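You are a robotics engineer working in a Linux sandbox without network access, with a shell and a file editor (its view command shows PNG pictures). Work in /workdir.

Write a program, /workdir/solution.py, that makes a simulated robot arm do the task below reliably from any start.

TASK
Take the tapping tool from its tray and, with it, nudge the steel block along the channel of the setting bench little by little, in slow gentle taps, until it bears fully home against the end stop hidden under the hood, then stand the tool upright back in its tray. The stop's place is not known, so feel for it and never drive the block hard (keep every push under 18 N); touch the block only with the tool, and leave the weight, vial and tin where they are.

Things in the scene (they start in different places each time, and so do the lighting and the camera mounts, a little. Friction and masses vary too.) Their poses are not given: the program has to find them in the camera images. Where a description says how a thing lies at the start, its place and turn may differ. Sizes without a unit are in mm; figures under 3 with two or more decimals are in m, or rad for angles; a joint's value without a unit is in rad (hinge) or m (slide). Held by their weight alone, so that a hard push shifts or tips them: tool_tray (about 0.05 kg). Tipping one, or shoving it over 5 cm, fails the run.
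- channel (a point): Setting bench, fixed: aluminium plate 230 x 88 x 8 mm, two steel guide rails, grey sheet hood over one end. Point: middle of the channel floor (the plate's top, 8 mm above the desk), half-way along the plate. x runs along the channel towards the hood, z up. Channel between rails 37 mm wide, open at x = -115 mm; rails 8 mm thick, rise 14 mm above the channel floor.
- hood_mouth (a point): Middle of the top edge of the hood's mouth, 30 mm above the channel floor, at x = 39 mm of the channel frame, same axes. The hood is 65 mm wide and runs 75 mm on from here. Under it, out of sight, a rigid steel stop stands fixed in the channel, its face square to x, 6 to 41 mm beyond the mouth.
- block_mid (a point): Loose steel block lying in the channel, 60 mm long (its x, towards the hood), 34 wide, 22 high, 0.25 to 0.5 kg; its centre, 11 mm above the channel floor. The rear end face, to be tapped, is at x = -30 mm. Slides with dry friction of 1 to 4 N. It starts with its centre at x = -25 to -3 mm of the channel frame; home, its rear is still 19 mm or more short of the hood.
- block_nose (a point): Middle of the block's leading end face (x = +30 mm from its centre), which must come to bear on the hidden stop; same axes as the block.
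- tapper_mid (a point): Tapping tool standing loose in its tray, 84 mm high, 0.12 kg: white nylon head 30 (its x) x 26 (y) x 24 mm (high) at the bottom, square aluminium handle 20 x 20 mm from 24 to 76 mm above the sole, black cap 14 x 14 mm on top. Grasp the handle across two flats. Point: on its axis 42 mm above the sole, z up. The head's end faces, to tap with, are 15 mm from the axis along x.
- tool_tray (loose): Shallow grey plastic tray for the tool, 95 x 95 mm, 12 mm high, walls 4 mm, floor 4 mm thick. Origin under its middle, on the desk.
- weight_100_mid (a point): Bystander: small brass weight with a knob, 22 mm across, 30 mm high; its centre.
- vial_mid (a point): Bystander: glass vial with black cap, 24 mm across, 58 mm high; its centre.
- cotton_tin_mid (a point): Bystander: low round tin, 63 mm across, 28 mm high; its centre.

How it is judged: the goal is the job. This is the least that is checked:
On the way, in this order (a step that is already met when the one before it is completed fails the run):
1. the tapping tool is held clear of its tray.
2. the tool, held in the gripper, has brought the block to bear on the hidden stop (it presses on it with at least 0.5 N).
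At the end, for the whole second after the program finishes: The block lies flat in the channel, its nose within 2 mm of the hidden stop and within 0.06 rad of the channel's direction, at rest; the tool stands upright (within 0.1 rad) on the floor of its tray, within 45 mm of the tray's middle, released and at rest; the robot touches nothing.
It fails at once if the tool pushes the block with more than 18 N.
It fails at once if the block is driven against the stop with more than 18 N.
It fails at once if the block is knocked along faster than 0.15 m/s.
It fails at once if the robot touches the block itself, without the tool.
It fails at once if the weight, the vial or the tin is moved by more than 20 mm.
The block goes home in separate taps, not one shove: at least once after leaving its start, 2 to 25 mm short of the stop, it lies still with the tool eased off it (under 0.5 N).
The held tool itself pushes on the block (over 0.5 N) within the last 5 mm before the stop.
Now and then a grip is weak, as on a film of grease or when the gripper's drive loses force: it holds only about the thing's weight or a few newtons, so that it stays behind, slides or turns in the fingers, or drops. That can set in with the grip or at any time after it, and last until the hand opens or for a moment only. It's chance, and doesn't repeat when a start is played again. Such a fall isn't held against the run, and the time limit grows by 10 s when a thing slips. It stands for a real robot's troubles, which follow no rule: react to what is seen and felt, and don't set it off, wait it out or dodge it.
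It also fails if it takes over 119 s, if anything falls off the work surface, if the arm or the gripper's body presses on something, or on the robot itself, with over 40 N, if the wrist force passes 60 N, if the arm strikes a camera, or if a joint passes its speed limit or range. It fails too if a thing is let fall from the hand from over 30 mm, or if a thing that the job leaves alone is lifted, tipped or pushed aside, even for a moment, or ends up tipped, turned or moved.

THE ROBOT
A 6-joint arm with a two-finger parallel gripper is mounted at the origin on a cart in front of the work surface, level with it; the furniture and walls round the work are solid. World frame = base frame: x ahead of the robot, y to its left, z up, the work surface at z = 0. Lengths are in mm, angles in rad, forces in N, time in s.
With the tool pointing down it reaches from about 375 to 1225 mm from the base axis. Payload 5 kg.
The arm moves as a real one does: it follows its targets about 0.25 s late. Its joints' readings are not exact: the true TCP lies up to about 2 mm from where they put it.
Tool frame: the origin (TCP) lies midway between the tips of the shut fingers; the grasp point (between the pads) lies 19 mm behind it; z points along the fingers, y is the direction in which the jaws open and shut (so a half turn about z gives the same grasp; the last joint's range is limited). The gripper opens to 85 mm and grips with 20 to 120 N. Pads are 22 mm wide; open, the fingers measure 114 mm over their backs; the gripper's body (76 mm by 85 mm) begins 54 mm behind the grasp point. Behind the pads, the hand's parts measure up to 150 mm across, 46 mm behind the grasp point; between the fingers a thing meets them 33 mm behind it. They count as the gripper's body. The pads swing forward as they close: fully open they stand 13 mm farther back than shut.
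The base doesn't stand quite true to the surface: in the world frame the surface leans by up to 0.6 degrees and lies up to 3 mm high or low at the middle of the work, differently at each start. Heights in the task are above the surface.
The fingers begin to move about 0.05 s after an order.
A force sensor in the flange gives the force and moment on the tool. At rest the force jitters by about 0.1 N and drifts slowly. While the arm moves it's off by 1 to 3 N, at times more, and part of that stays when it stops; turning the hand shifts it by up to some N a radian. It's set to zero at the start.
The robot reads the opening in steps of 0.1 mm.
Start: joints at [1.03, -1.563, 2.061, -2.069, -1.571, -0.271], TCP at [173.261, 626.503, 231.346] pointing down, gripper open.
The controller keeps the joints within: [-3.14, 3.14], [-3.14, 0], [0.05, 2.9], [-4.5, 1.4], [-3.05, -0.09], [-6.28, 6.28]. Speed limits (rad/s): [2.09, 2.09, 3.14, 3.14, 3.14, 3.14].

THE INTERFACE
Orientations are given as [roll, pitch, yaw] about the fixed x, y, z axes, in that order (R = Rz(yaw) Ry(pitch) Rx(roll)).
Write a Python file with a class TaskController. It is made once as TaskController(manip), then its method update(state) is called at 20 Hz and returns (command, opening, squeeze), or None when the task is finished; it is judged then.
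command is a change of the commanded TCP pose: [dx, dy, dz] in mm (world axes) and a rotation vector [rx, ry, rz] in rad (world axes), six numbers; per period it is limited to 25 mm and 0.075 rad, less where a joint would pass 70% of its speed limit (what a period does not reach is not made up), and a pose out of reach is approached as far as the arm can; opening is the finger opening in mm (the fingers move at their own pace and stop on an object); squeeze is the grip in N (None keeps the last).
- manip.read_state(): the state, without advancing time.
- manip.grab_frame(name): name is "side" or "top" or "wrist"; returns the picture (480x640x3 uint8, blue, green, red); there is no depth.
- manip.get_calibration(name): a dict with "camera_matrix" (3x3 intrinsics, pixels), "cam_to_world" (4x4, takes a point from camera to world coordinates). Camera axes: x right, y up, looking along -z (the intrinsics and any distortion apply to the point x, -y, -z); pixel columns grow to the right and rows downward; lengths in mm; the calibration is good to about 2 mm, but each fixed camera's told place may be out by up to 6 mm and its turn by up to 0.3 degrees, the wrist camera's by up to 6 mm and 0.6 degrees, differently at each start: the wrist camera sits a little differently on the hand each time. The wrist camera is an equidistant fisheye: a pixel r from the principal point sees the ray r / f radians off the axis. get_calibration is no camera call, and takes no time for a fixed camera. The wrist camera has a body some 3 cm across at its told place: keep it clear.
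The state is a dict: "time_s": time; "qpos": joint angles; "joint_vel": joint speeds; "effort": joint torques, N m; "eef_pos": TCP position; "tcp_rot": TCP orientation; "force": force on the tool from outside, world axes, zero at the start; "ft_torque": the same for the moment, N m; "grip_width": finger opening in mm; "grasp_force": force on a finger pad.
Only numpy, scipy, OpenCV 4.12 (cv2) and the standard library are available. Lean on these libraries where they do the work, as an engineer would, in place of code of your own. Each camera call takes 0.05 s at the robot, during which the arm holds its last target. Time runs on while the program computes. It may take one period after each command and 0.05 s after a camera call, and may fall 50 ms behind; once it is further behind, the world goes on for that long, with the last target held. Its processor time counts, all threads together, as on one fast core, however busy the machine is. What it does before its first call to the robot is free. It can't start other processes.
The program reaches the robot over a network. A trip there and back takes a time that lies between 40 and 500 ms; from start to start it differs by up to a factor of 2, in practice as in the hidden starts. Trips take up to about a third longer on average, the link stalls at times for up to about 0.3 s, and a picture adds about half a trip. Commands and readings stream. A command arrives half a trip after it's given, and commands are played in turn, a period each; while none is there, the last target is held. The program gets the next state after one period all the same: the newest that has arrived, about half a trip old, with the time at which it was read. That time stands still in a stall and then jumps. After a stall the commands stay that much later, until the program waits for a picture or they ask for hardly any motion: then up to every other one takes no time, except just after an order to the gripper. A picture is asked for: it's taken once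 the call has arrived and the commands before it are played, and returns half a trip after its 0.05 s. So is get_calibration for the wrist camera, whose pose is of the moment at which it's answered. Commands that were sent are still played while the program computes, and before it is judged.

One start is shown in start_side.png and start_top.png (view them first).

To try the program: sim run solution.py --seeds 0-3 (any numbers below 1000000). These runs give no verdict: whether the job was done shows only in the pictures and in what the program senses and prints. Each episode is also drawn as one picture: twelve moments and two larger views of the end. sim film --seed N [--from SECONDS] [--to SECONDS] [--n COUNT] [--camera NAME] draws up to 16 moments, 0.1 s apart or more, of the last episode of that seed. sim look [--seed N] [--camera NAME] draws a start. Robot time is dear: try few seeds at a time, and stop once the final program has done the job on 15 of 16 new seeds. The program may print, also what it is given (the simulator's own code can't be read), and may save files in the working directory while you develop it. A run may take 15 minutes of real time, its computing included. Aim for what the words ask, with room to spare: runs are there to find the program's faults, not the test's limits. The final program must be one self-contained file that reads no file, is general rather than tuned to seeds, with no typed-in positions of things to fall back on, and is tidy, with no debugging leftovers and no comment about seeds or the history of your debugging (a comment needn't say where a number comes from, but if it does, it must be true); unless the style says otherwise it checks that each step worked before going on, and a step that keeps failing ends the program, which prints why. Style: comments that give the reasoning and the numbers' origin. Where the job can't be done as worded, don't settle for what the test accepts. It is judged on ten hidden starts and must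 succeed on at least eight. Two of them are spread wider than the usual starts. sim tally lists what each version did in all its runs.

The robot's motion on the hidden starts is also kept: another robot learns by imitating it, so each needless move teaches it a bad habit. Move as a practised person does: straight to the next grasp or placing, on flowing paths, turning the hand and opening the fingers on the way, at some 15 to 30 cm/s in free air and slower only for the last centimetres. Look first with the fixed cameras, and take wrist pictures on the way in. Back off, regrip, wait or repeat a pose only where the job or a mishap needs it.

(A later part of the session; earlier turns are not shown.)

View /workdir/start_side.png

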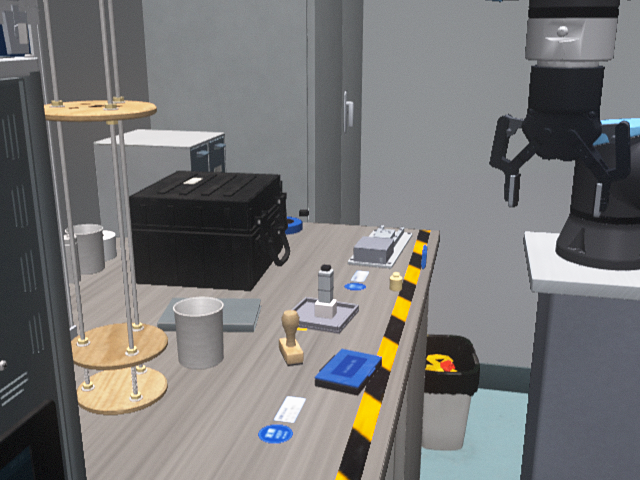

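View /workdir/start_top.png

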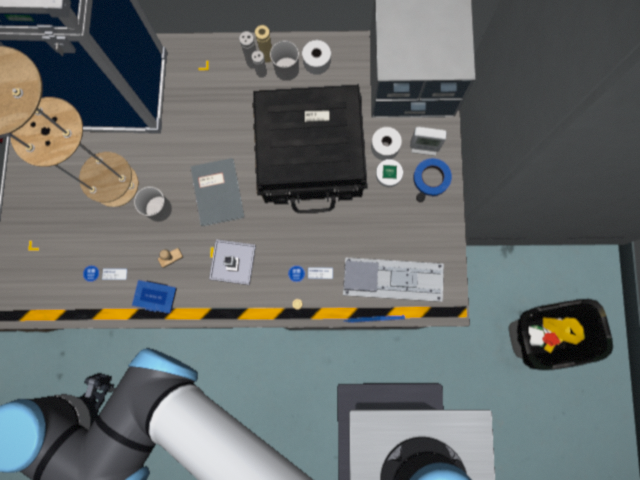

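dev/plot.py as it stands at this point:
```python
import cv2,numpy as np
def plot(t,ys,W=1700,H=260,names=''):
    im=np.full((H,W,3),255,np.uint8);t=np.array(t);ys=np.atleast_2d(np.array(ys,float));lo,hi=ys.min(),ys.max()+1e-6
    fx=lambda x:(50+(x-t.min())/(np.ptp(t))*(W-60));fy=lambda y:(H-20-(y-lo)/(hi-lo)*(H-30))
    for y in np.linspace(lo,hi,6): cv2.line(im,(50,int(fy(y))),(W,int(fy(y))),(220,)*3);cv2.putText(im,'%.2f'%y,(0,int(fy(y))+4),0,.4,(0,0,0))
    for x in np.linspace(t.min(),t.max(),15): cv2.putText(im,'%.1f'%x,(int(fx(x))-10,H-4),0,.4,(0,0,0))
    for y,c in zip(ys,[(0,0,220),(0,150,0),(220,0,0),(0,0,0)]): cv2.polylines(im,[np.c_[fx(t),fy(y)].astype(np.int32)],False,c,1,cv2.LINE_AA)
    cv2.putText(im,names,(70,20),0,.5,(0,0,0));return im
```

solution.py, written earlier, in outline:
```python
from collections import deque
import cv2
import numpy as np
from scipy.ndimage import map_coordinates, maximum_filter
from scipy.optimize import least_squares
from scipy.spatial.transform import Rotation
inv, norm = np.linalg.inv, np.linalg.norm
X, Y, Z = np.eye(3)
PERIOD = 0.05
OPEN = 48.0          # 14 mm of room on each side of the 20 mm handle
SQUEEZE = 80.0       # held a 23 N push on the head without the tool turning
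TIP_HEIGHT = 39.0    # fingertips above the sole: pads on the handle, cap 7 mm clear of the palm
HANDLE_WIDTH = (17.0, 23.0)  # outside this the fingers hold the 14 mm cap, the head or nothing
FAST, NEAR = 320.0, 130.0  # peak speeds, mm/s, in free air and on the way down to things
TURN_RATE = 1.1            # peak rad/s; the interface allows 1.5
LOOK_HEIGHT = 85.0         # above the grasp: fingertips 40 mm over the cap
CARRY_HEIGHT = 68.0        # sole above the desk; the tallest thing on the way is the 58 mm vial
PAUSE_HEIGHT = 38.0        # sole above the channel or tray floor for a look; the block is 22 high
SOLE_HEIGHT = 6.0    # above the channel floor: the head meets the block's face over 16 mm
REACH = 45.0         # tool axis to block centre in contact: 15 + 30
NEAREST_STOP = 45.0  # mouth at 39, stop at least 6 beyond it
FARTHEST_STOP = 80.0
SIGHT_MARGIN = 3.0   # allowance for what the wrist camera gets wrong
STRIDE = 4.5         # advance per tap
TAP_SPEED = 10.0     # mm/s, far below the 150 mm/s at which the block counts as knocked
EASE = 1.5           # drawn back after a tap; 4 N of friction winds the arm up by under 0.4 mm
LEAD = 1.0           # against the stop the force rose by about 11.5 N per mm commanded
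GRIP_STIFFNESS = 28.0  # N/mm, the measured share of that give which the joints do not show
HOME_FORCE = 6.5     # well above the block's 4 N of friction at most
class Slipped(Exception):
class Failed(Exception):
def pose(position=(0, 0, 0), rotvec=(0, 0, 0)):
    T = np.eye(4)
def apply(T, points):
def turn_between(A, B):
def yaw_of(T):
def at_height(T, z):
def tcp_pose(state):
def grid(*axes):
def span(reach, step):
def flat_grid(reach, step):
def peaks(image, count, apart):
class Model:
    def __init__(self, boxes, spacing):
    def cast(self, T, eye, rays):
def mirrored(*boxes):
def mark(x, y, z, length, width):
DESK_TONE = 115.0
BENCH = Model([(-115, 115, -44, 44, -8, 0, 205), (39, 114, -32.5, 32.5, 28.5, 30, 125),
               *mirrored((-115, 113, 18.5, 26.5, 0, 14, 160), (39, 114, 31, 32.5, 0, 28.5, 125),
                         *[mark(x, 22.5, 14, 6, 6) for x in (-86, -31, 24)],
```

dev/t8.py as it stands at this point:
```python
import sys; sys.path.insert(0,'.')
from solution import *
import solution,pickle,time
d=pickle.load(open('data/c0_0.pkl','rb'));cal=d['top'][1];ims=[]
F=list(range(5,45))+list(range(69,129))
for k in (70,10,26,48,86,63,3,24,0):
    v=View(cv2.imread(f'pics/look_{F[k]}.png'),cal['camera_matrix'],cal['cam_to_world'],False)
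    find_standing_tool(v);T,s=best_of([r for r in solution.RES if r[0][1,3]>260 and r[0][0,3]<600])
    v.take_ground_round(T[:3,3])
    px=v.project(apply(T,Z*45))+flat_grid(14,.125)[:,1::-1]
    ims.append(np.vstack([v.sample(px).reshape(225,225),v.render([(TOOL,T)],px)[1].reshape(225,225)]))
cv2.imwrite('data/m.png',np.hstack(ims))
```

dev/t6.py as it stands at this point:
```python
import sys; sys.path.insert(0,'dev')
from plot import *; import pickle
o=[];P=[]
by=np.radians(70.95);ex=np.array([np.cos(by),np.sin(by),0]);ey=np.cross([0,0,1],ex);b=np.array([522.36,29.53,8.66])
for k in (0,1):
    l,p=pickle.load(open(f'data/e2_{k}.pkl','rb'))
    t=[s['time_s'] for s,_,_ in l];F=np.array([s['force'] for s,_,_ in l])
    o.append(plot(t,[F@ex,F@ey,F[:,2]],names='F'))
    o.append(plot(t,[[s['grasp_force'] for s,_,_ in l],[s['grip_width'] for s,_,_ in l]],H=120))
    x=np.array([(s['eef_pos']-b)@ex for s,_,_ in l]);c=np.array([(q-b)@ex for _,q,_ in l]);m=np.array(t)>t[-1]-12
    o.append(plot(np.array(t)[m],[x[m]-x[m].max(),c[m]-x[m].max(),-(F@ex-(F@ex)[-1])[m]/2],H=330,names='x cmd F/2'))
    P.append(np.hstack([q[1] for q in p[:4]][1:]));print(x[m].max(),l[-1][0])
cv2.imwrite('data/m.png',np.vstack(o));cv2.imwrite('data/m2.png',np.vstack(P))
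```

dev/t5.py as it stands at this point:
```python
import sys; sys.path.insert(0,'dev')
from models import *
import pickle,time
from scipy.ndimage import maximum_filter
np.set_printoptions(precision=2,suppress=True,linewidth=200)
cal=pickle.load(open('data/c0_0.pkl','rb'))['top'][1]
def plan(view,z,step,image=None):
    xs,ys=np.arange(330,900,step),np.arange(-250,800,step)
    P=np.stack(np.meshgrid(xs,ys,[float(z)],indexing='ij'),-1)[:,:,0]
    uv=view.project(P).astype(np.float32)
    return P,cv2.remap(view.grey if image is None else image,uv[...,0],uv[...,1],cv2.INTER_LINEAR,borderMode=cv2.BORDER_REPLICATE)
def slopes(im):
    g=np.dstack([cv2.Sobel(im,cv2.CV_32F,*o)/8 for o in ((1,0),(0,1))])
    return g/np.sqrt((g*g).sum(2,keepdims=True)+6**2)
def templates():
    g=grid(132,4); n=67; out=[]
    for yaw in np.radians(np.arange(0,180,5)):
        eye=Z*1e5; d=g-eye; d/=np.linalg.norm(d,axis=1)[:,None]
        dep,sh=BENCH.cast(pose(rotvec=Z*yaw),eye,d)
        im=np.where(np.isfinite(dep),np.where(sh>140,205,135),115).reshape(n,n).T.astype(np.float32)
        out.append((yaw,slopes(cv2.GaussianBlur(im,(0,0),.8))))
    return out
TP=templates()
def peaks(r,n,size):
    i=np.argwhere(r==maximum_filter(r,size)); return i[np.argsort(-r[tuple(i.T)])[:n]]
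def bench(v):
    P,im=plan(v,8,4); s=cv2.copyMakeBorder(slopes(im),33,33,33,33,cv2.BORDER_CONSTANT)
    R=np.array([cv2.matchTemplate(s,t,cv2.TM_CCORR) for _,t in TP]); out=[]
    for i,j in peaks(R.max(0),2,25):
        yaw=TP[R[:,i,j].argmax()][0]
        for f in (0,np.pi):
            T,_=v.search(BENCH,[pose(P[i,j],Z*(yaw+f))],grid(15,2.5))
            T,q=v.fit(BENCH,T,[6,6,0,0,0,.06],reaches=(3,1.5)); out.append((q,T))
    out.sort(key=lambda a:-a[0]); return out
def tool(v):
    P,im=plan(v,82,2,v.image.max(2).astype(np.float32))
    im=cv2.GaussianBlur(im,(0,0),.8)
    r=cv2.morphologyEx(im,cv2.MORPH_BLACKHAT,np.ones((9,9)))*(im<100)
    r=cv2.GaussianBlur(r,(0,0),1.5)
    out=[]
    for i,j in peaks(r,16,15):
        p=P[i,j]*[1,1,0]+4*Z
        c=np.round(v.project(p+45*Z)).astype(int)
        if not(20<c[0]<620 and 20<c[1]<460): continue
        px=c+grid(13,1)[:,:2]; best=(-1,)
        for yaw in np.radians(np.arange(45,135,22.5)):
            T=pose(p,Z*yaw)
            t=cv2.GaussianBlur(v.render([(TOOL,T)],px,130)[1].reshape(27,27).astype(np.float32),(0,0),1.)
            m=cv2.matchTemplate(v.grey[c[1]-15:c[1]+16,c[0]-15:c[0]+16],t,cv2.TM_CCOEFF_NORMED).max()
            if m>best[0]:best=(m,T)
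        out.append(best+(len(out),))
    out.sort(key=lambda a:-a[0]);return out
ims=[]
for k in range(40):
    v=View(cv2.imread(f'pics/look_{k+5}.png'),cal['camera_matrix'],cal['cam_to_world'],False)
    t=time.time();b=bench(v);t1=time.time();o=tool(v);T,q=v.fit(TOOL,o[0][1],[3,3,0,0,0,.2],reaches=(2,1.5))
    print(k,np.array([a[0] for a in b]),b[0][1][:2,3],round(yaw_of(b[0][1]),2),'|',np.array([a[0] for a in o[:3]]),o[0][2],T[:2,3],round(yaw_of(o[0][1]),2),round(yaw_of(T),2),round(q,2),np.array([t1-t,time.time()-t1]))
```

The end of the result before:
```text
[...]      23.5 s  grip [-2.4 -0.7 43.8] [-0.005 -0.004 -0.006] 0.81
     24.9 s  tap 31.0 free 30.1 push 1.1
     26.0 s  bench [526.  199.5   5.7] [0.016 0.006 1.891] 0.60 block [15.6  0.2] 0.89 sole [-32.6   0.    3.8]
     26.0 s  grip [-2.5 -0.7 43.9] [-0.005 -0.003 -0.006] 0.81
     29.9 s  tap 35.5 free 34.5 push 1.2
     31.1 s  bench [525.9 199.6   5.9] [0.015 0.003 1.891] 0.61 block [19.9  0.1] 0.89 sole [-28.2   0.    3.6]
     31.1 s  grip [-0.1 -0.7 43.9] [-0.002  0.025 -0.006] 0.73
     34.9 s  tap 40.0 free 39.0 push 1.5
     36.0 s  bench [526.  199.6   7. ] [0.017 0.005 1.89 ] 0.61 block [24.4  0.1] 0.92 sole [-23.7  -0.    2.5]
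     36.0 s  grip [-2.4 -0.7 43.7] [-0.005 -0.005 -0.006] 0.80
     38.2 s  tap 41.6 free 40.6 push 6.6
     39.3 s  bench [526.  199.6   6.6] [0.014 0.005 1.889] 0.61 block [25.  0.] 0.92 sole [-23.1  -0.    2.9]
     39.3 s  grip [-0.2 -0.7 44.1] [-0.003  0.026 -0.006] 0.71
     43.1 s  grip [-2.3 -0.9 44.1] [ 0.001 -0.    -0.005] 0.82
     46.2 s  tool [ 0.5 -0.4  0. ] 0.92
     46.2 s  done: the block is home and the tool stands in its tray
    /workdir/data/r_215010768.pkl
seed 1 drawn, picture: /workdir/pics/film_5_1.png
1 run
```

```bash
cd /workdir; cat > dev/show.py <<'E'
import sys; sys.path.insert(0,'.');sys.path.insert(0,'dev')
from solution import *
from plot import plot
import pickle
def draw(v, items, roi=None, k=3):
    im = cv2.resize(v.image, None, fx=k, fy=k, interpolation=cv2.INTER_CUBIC)
    for i,(m,T) in enumerate(items):
        p,n = v.edges(m,T,items[:i]+items[i+1:])
        for q in v.project(apply(T,p)): cv2.circle(im, tuple(np.round(((q+.5)*k-.5)*16).astype(int)), 20, [(0,0,255),(0,255,0),(255,0,0),(0,255,255)][i%4], -1, cv2.LINE_AA, 4)
    if roi: im = im[roi[1]*k:roi[3]*k, roi[0]*k:roi[2]*k]
    return im
def views(r):
    for n,im,st in r['pics']:
        if n=='wrist':
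            h=tcp_pose(st); yield View(im,r['cal']['wrist']['camera_matrix'],h@r['mount'],True),h,st
def curves(r,t0=0,t1=999):
    l=[x for x in r['log'] if t0<=x[0]['time_s']<=t1];B=r['bench'];t=[s['time_s'] for s,_,_ in l]
    F=np.array([s['force'] for s,_,_ in l])@B[:3,:3];P=apply(inv(B),np.array([s['eef_pos'] for s,_,_ in l]));C=apply(inv(B),np.array([c[:3,3] for _,c,_ in l]))
    return np.vstack([plot(t,F.T,names='F'),plot(t,np.array([s['ft_torque'] for s,_,_ in l]).dot(B[:3,:3]).T,H=160,names='M'),plot(t,[[s['grasp_force'] for s,_,_ in l],[s['grip_width'] for s,_,_ in l]],H=140),plot(t,[P[:,0],C[:,0]],names='x'),plot(t,[P[:,2],C[:,2]],H=160,names='z')])
if __name__=='__main__':
    r=pickle.load(open(sys.argv[1],'rb'));cv2.imwrite('data/m.png',curves(r,*map(float,sys.argv[2:])))
E
python3 dev/show.py data/r_215010768.pkl 13.5 40; python3 - <<'E'
import sys; sys.path.insert(0,'dev')
from show import *
r=pickle.load(open('data/r_215010768.pkl','rb'));V=list(views(r));o=[]
for k,g in((2,pose([-2.4,-.9,44.6],X*np.pi)),(3,pose([-2,-.8,44.3],X*np.pi)),(5,pose([-2.4,-.7,43.7],X*np.pi))):
    v,h,st=V[k];o.append(draw(v,[(TOOL,h@g),(SHUT_HAND,h)]+([(BENCH,r['bench']),(BLOCK,r['bench']@pose(X*{3:-13.3,5:-3.1}[k]))] if k>2 else []),(200,190,350,430),4))
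cv2.imwrite('data/m2.png',np.hstack(o))
E
```

View /workdir/data/m.png

View /workdir/data/m2.png

View /workdir/pics/film_5_1.png

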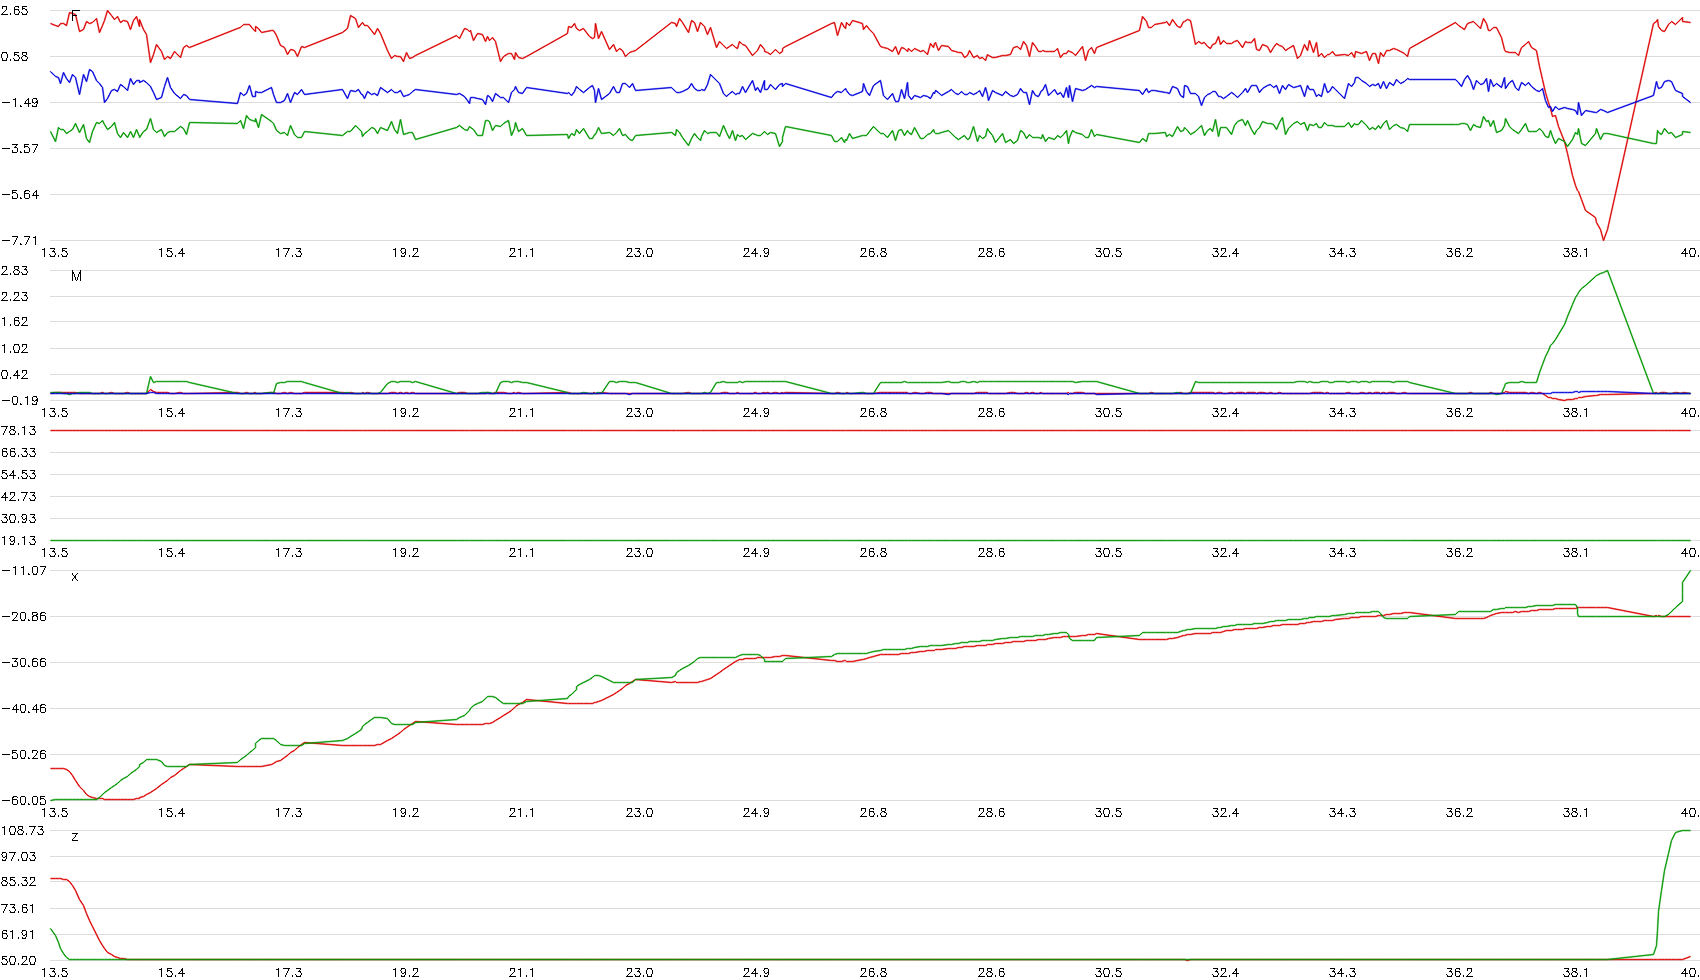

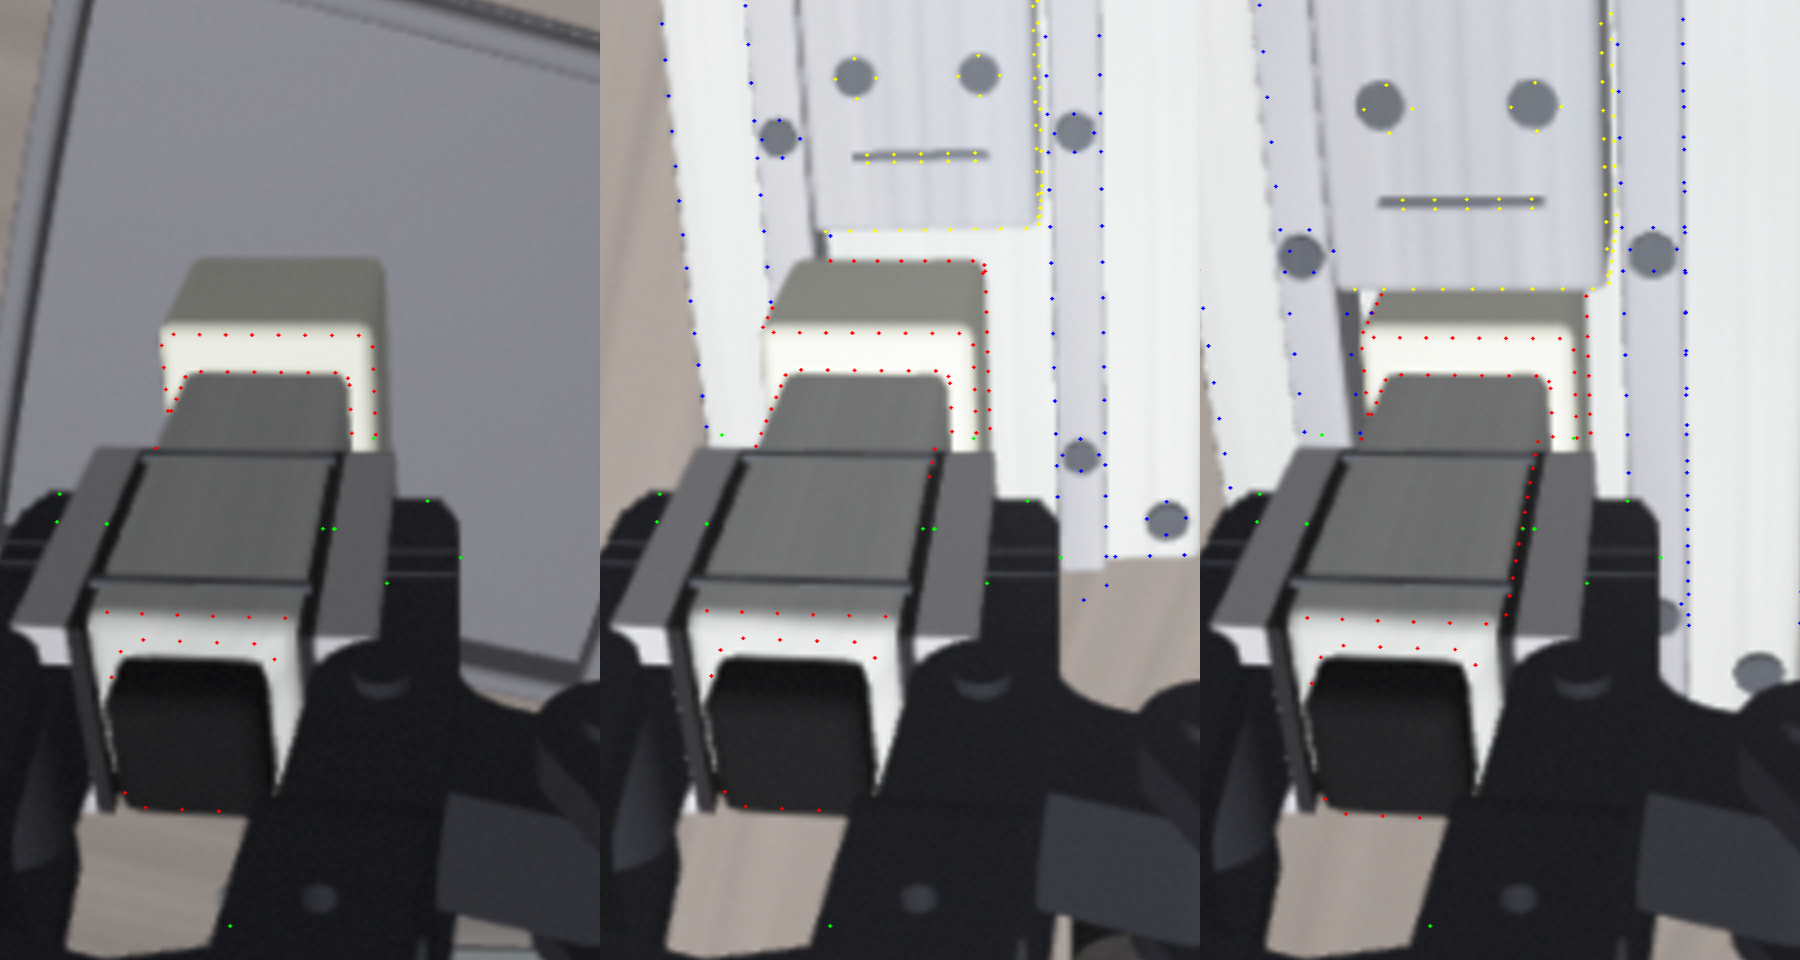

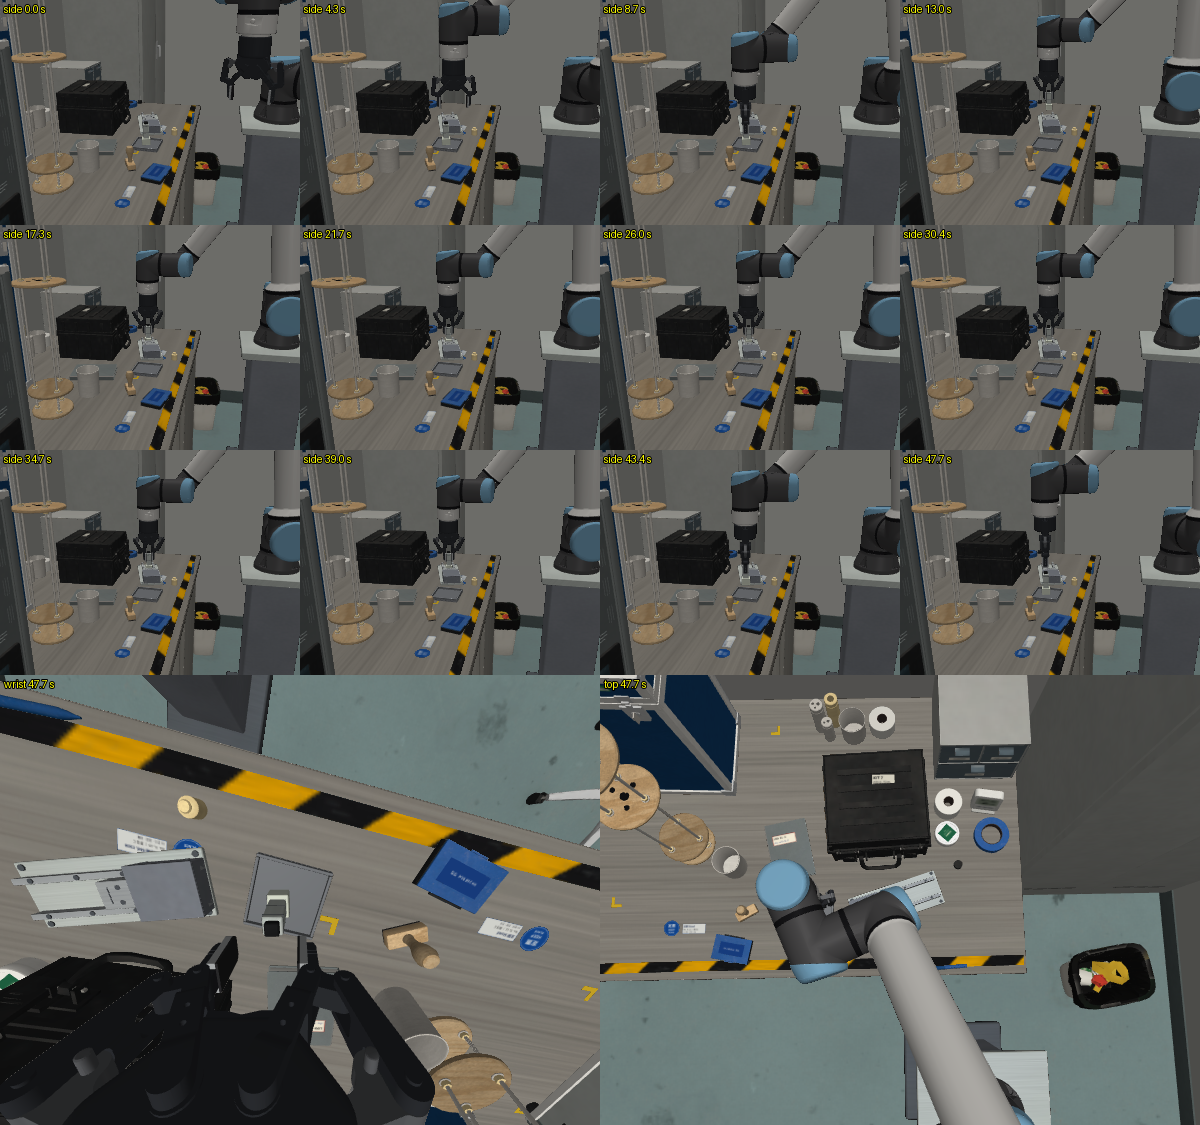

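```bash
cd /workdir; python3 - <<'E'
import sys; sys.path.insert(0,'dev')
from show import *
np.set_printoptions(precision=2,suppress=True,linewidth=200)
r=pickle.load(open('data/r_215010768.pkl','rb'));V=list(views(r))
for s,c,o in r['log']:
    if 7.6<s['time_s']<9.6 or 43.6<s['time_s']<45.4: print(round(s['time_s'],2),s['force'],s['eef_pos'][2].round(1),s['grip_width'])
S=[V[3][:2],V[2][:2]]
for k in (0,1):
    l,p=pickle.load(open(f'data/e2_{k}.pkl','rb'));n,im,cal,a,b,d=p[1];h=tcp_pose(d)
    S.append((View(im,cal['camera_matrix'],h@np.load('data/M.npy'),True),h))
from scipy.signal import find_peaks
for v,h in S:
    v.camera=inv(h)@v.camera;v.eye=v.camera[:3,3]
    # profile along the plane y=0
    P=np.c_[np.full(1400,10.),np.zeros(1400),np.linspace(90,-85,1400)]
    g=np.mean([v.sample(v.project(P+Y*y)) for y in(-3,-1.5,0,1.5,3)],0);px=v.project(P);d=np.gradient(g)/np.gradient(px[:,1])
    i,_=find_peaks(abs(d),height=6,distance=8,prominence=3)
    print(v.eye,[(round(px[j,1],1),round(P[j,2],1),int(d[j])) for j in i if px[j,1]>245])
E
```

```bash
cd /workdir; cat > dev/t10.py <<'E'
import sys; sys.path.insert(0,'.');sys.path.insert(0,'dev')
from show import *
import solution,time
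np.set_printoptions(precision=2,suppress=True,linewidth=200)
d=pickle.load(open('data/c0_0.pkl','rb'));cal=d['top'][1];wc=d['wrist'][1];ims=[]
for k in range(24):
    v=View(cv2.imread(f'pics/look_{k+5}.png'),cal['camera_matrix'],cal['cam_to_world'],False)
    T,_=find_standing_tool(v);foot=T[:3,3];v.take_ground_round(foot);middle=v.project(foot+Z*45);patch=v.sample(middle+flat_grid(12,.5)[:,:2]).reshape(49,49);sc=[]
    yaws=np.radians(np.arange(0,180,10))
    for yaw in yaws:
        dr=cv2.GaussianBlur(v.render([(TOOL,pose(foot,Z*yaw))],middle+flat_grid(10,.5)[:,:2])[1].reshape(41,41).astype(np.float32),(0,0),2.4)
        sc.append(cv2.matchTemplate(patch,dr,cv2.TM_CCOEFF_NORMED).max())
    i=np.argmax(sc)
    w=View(cv2.imread(f'pics/look_{k+45}.png'),wc['camera_matrix'],wc['cam_to_world'],True)
    w.take_ground_round(foot)
    U,s=w.search(TOOL,[T@pose(rotvec=Z*a) for a in span(.4,.2)],flat_grid(75,1.5));w.take_ground_round(U[:3,3])
    R=[w.fit(TOOL,U@pose(rotvec=Z*a),[4,4,0,0,0,.2],reaches=(2.5,1.5)) for a in(0,np.pi/2)];U,q=best_of(R)
    print(k,round(yaws[i],2),round(sc[i]-sc[(i+9)%18],3),'|',round(yaw_of(U)%np.pi,2),np.array([x[1] for x in R]),U[:2,3]-foot[:2])
    c=w.project(apply(U,Z*40)).astype(int);c[0]=min(c[0],604);ims.append(draw(w,[(TOOL,U)],(c[0]-35,c[1]-35,c[0]+35,c[1]+35),4))
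cv2.imwrite('data/m.png',np.vstack([np.hstack(ims[i*6:i*6+6]) for i in range(4)]))
E
python3 dev/t10.py
```

View /workdir/data/m.png

```text
7.62 [-0.56  9.57 -0.25] 111.2 48.034
7.67 [-0.05  9.01  0.4 ] 110.6 48.034
7.72 [-0.05  9.45  0.55] 110.2 48.034
7.79 [-0.92  9.28  0.83] 109.7 48.034
7.84 [-1.1  10.42  0.72] 109.2 48.034
7.89 [-0.66  9.67  0.46] 108.4 48.034
7.95 [-0.3   9.7   1.17] 107.2 48.034
8.0 [-1.   10.15  1.37] 105.4 48.034
8.05 [-1.48 10.53  0.67] 102.9 48.034
8.08 [-1.13  9.92  1.35] 100.8 48.034
8.13 [-0.7  10.18  0.96] 97.0 48.034
8.18 [-0.69  9.79  0.69] 92.5 48.034
8.23 [-1.2  10.5   0.09] 87.4 48.034
8.28 [-1.58 10.09  1.01] 81.9 48.034
8.33 [-1.15  9.69  0.57] 76.3 48.034
8.39 [-1.03  9.73  0.49] 69.6 48.034
8.44 [-1.35 10.09 -0.13] 64.3 48.034
8.49 [-0.53 10.08 -0.19] 59.5 48.034
8.52 [-1.64 10.02  0.25] 57.3 48.034
8.57 [-1.32  9.87 -0.27] 53.4 48.034
8.62 [-1.2  10.26 -0.31] 50.3 48.034
9.29 [-4.98  8.57 13.34] 43.6 19.126
9.34 [-4.97  7.91 13.45] 43.6 19.126
9.41 [-4.77  8.14 14.17] 43.6 19.126
9.46 [-4.74  7.82 13.31] 43.6 19.126
9.5 [-4.85  8.19 13.74] 43.6 19.126
9.55 [-4.76  8.06 13.72] 43.6 19.126
43.61 [-1.17 10.02 -0.41] 81.3 19.126
43.65 [-0.97  9.94 -0.49] 81.3 19.126
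43.7 [-1.01  9.78 -0.58] 81.3 19.126
43.75 [-1.    9.72 -0.71] 81.2 19.126
43.8 [-1.26  9.62 -0.47] 81.1 19.126
43.85 [-0.47  9.99 -0.28] 80.7 19.126
43.9 [-1.07  9.27 -0.43] 80.2 19.126
43.92 [-0.87  9.48 -0.03] 79.9 19.126
43.94 [-1.39  9.68  0.28] 79.5 19.126
43.99 [-1.33  9.93  0.22] 78.3 19.126
44.04 [-1.52 10.32 -0.11] 76.7 19.126
44.16 [-0.92  9.48  0.03] 71.8 19.126
44.2 [-0.68  9.81 -0.17] 69.7 19.126
44.23 [-1.57  9.69 -0.62] 67.8 19.126
44.28 [-1.45  9.99 -1.  ] 65.0 19.126
44.33 [-1.08 10.07 -0.67] 62.1 19.126
44.4 [-1.48 10.13 -0.3 ] 58.2 19.126
44.45 [-0.93  9.73 -0.42] 55.4 19.126
44.49 [-0.94  9.84 -0.83] 53.3 19.126
44.53 [-0.55  9.86 -0.95] 51.4 19.126
44.58 [-1.02  9.5  -0.71] 49.4 19.126
44.63 [-0.82  9.83 -0.92] 47.7 19.126
44.64 [-0.79 10.04 -0.86] 47.4 19.126
44.69 [-1.08  9.81 -1.29] 46.2 19.126
44.74 [-0.96  9.83 -1.15] 45.3 19.126
44.77 [-1.1   9.55 -1.26] 44.9 19.126
44.81 [-0.46  9.93 -1.  ] 44.5 19.126
44.86 [-0.89  9.13 -0.83] 44.2 19.126
44.91 [-0.85  9.58 -0.33] 43.9 19.126
44.94 [-1.12  9.48 -0.21] 43.8 19.126
44.99 [-1.46  9.35  0.85] 43.7 23.798
45.04 [-0.91  9.74  0.8 ] 43.6 31.098
45.19 [-1.18  9.52  0.59] 43.6 47.888
45.23 [-1.26  9.64  0.71] 43.7 48.034
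45.28 [-0.93 10.08  0.47] 44.2 48.034
45.33 [-1.41  9.88 -0.66] 45.6 48.034
45.38 [-0.87  9.67 -0.58] 47.7 48.034
[  85.7    25.53 -142.46] [(np.float64(247.3), np.float64(64.2), 11), (np.float64(254.4), np.float64(52.6), -39), (np.float64(270.2), np.float64(30.3), 29), (np.float64(283.2), np.float64(14.9), -52), (np.float64(301.7), np.float64(-3.4), -13), (np.float64(304.1), np.float64(-5.6), 13), (np.float64(333.5), np.float64(-28.3), -20), (np.float64(335.6), np.float64(-29.7), 19), (np.float64(344.1), np.float64(-35.2), 23), (np.float64(354.0), np.float64(-41.2), -74), (np.float64(392.3), np.float64(-60.9), 35), (np.float64(427.9), np.float64(-75.6), -36)]
[  85.7    25.53 -142.46] [(np.float64(253.1), np.float64(54.6), -10), (np.float64(270.8), np.float64(29.5), 29), (np.float64(282.8), np.float64(15.3), -49), (np.float64(301.7), np.float64(-3.4), -10), (np.float64(304.1), np.float64(-5.6), 9), (np.float64(333.5), np.float64(-28.3), -17), (np.float64(335.6), np.float64(-29.7), 16), (np.float64(343.9), np.float64(-35.1), 21), (np.float64(353.8), np.float64(-41.1), -64), (np.float64(392.3), np.float64(-60.9), 30), (np.float64(427.9), np.float64(-75.6), -29)]
[  87.02   20.42 -141.95] [(np.float64(260.2), np.float64(49.8), -33), (np.float64(278.8), np.float64(25.1), 22), (np.float64(290.2), np.float64(12.4), -38), (np.float64(311.2), np.float64(-7.3), -21), (np.float64(313.7), np.float64(-9.4), 20), (np.float64(345.6), np.float64(-32.5), -22), (np.float64(348.4), np.float64(-34.2), 21), (np.float64(356.1), np.float64(-38.8), 16), (np.float64(366.9), np.float64(-45.0), -61), (np.float64(406.1), np.float64(-63.9), 25), (np.float64(410.5), np.float64(-65.7), -12), (np.float64(428.4), np.float64(-72.9), 7), (np.float64(434.3), np.float64(-75.1), -22)]
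[  87.02   20.42 -141.95] [(np.float64(266.8), np.float64(40.3), -39), (np.float64(285.8), np.float64(17.1), 24), (np.float64(293.8), np.float64(8.7), -43), (np.float64(314.3), np.float64(-9.9), -21), (np.float64(316.3), np.float64(-11.6), 19), (np.float64(348.6), np.float64(-34.3), -19), (np.float64(351.0), np.float64(-35.8), 17), (np.float64(359.1), np.float64(-40.6), 17), (np.float64(369.7), np.float64(-46.5), -63), (np.float64(399.0), np.float64(-60.7), -6), (np.float64(408.5), np.float64(-64.9), 14), (np.float64(434.3), np.float64(-75.1), -28)]
```

```text
0 1.4 0.039 | 1.56 [0.87 0.79] [ 1.05 -3.75]
1 0.35 0.033 | 1.91 [0.85 0.84] [-24.39 -26.31]
2 1.75 0.038 | 1.76 [0.87 0.75] [-11.87 -13.26]
3 0.17 0.039 | 0.16 [0.71 0.79] [-16.55  -1.94]
4 0.17 0.053 | 1.49 [0.73 0.71] [ 16.43 -16.39]
5 0.35 0.043 | 0.34 [0.71 0.81] [-2.77 -5.51]
6 1.75 0.061 | 1.72 [0.75 0.72] [-15.47 -27.78]
7 0.17 0.043 | 1.72 [0.88 0.86] [-13.89 -36.39]
8 0.17 0.044 | 0.09 [0.71 0.79] [  0.72 -19.61]
9 0.17 0.03 | 0.31 [0.75 0.82] [-10.89   6.36]
10 0.7 0.064 | 0.6 [0.91 0.81] [-14.15 -26.31]
11 2.97 0.104 | 3.08 [0.78 0.78] [  7.8  -10.81]
12 2.79 0.057 | 2.86 [0.81 0.85] [-13.43 -21.72]
13 1.57 0.069 | 1.62 [0.88 0.84] [-14.29  -9.37]
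14 2.97 0.02 | 2.99 [0.7  0.84] [  5.8  -10.16]
15 0.0 0.021 | 0.0 [0.74 0.8 ] [-14.56  -9.33]
16 2.27 0.031 | 2.21 [0.84 0.74] [-11.69 -11.88]
17 2.62 0.096 | 2.56 [0.85 0.91] [-12.33 -12.31]
18 2.97 0.058 | 2.91 [0.84 0.89] [-9.5  -7.63]
19 1.57 0.028 | 1.54 [0.84 0.73] [-13.05 -12.57]
20 0.17 0.011 | 3.13 [0.73 0.87] [ -8.11 -26.14]
21 0.0 0.03 | 0.09 [0.77 0.81] [ 10.38 -26.72]
22 0.0 0.044 | 0.14 [0.73 0.79] [ 3.81 -1.36]
23 0.0 0.121 | 1.66 [0.83 0.81] [-19.89 -37.98]
```

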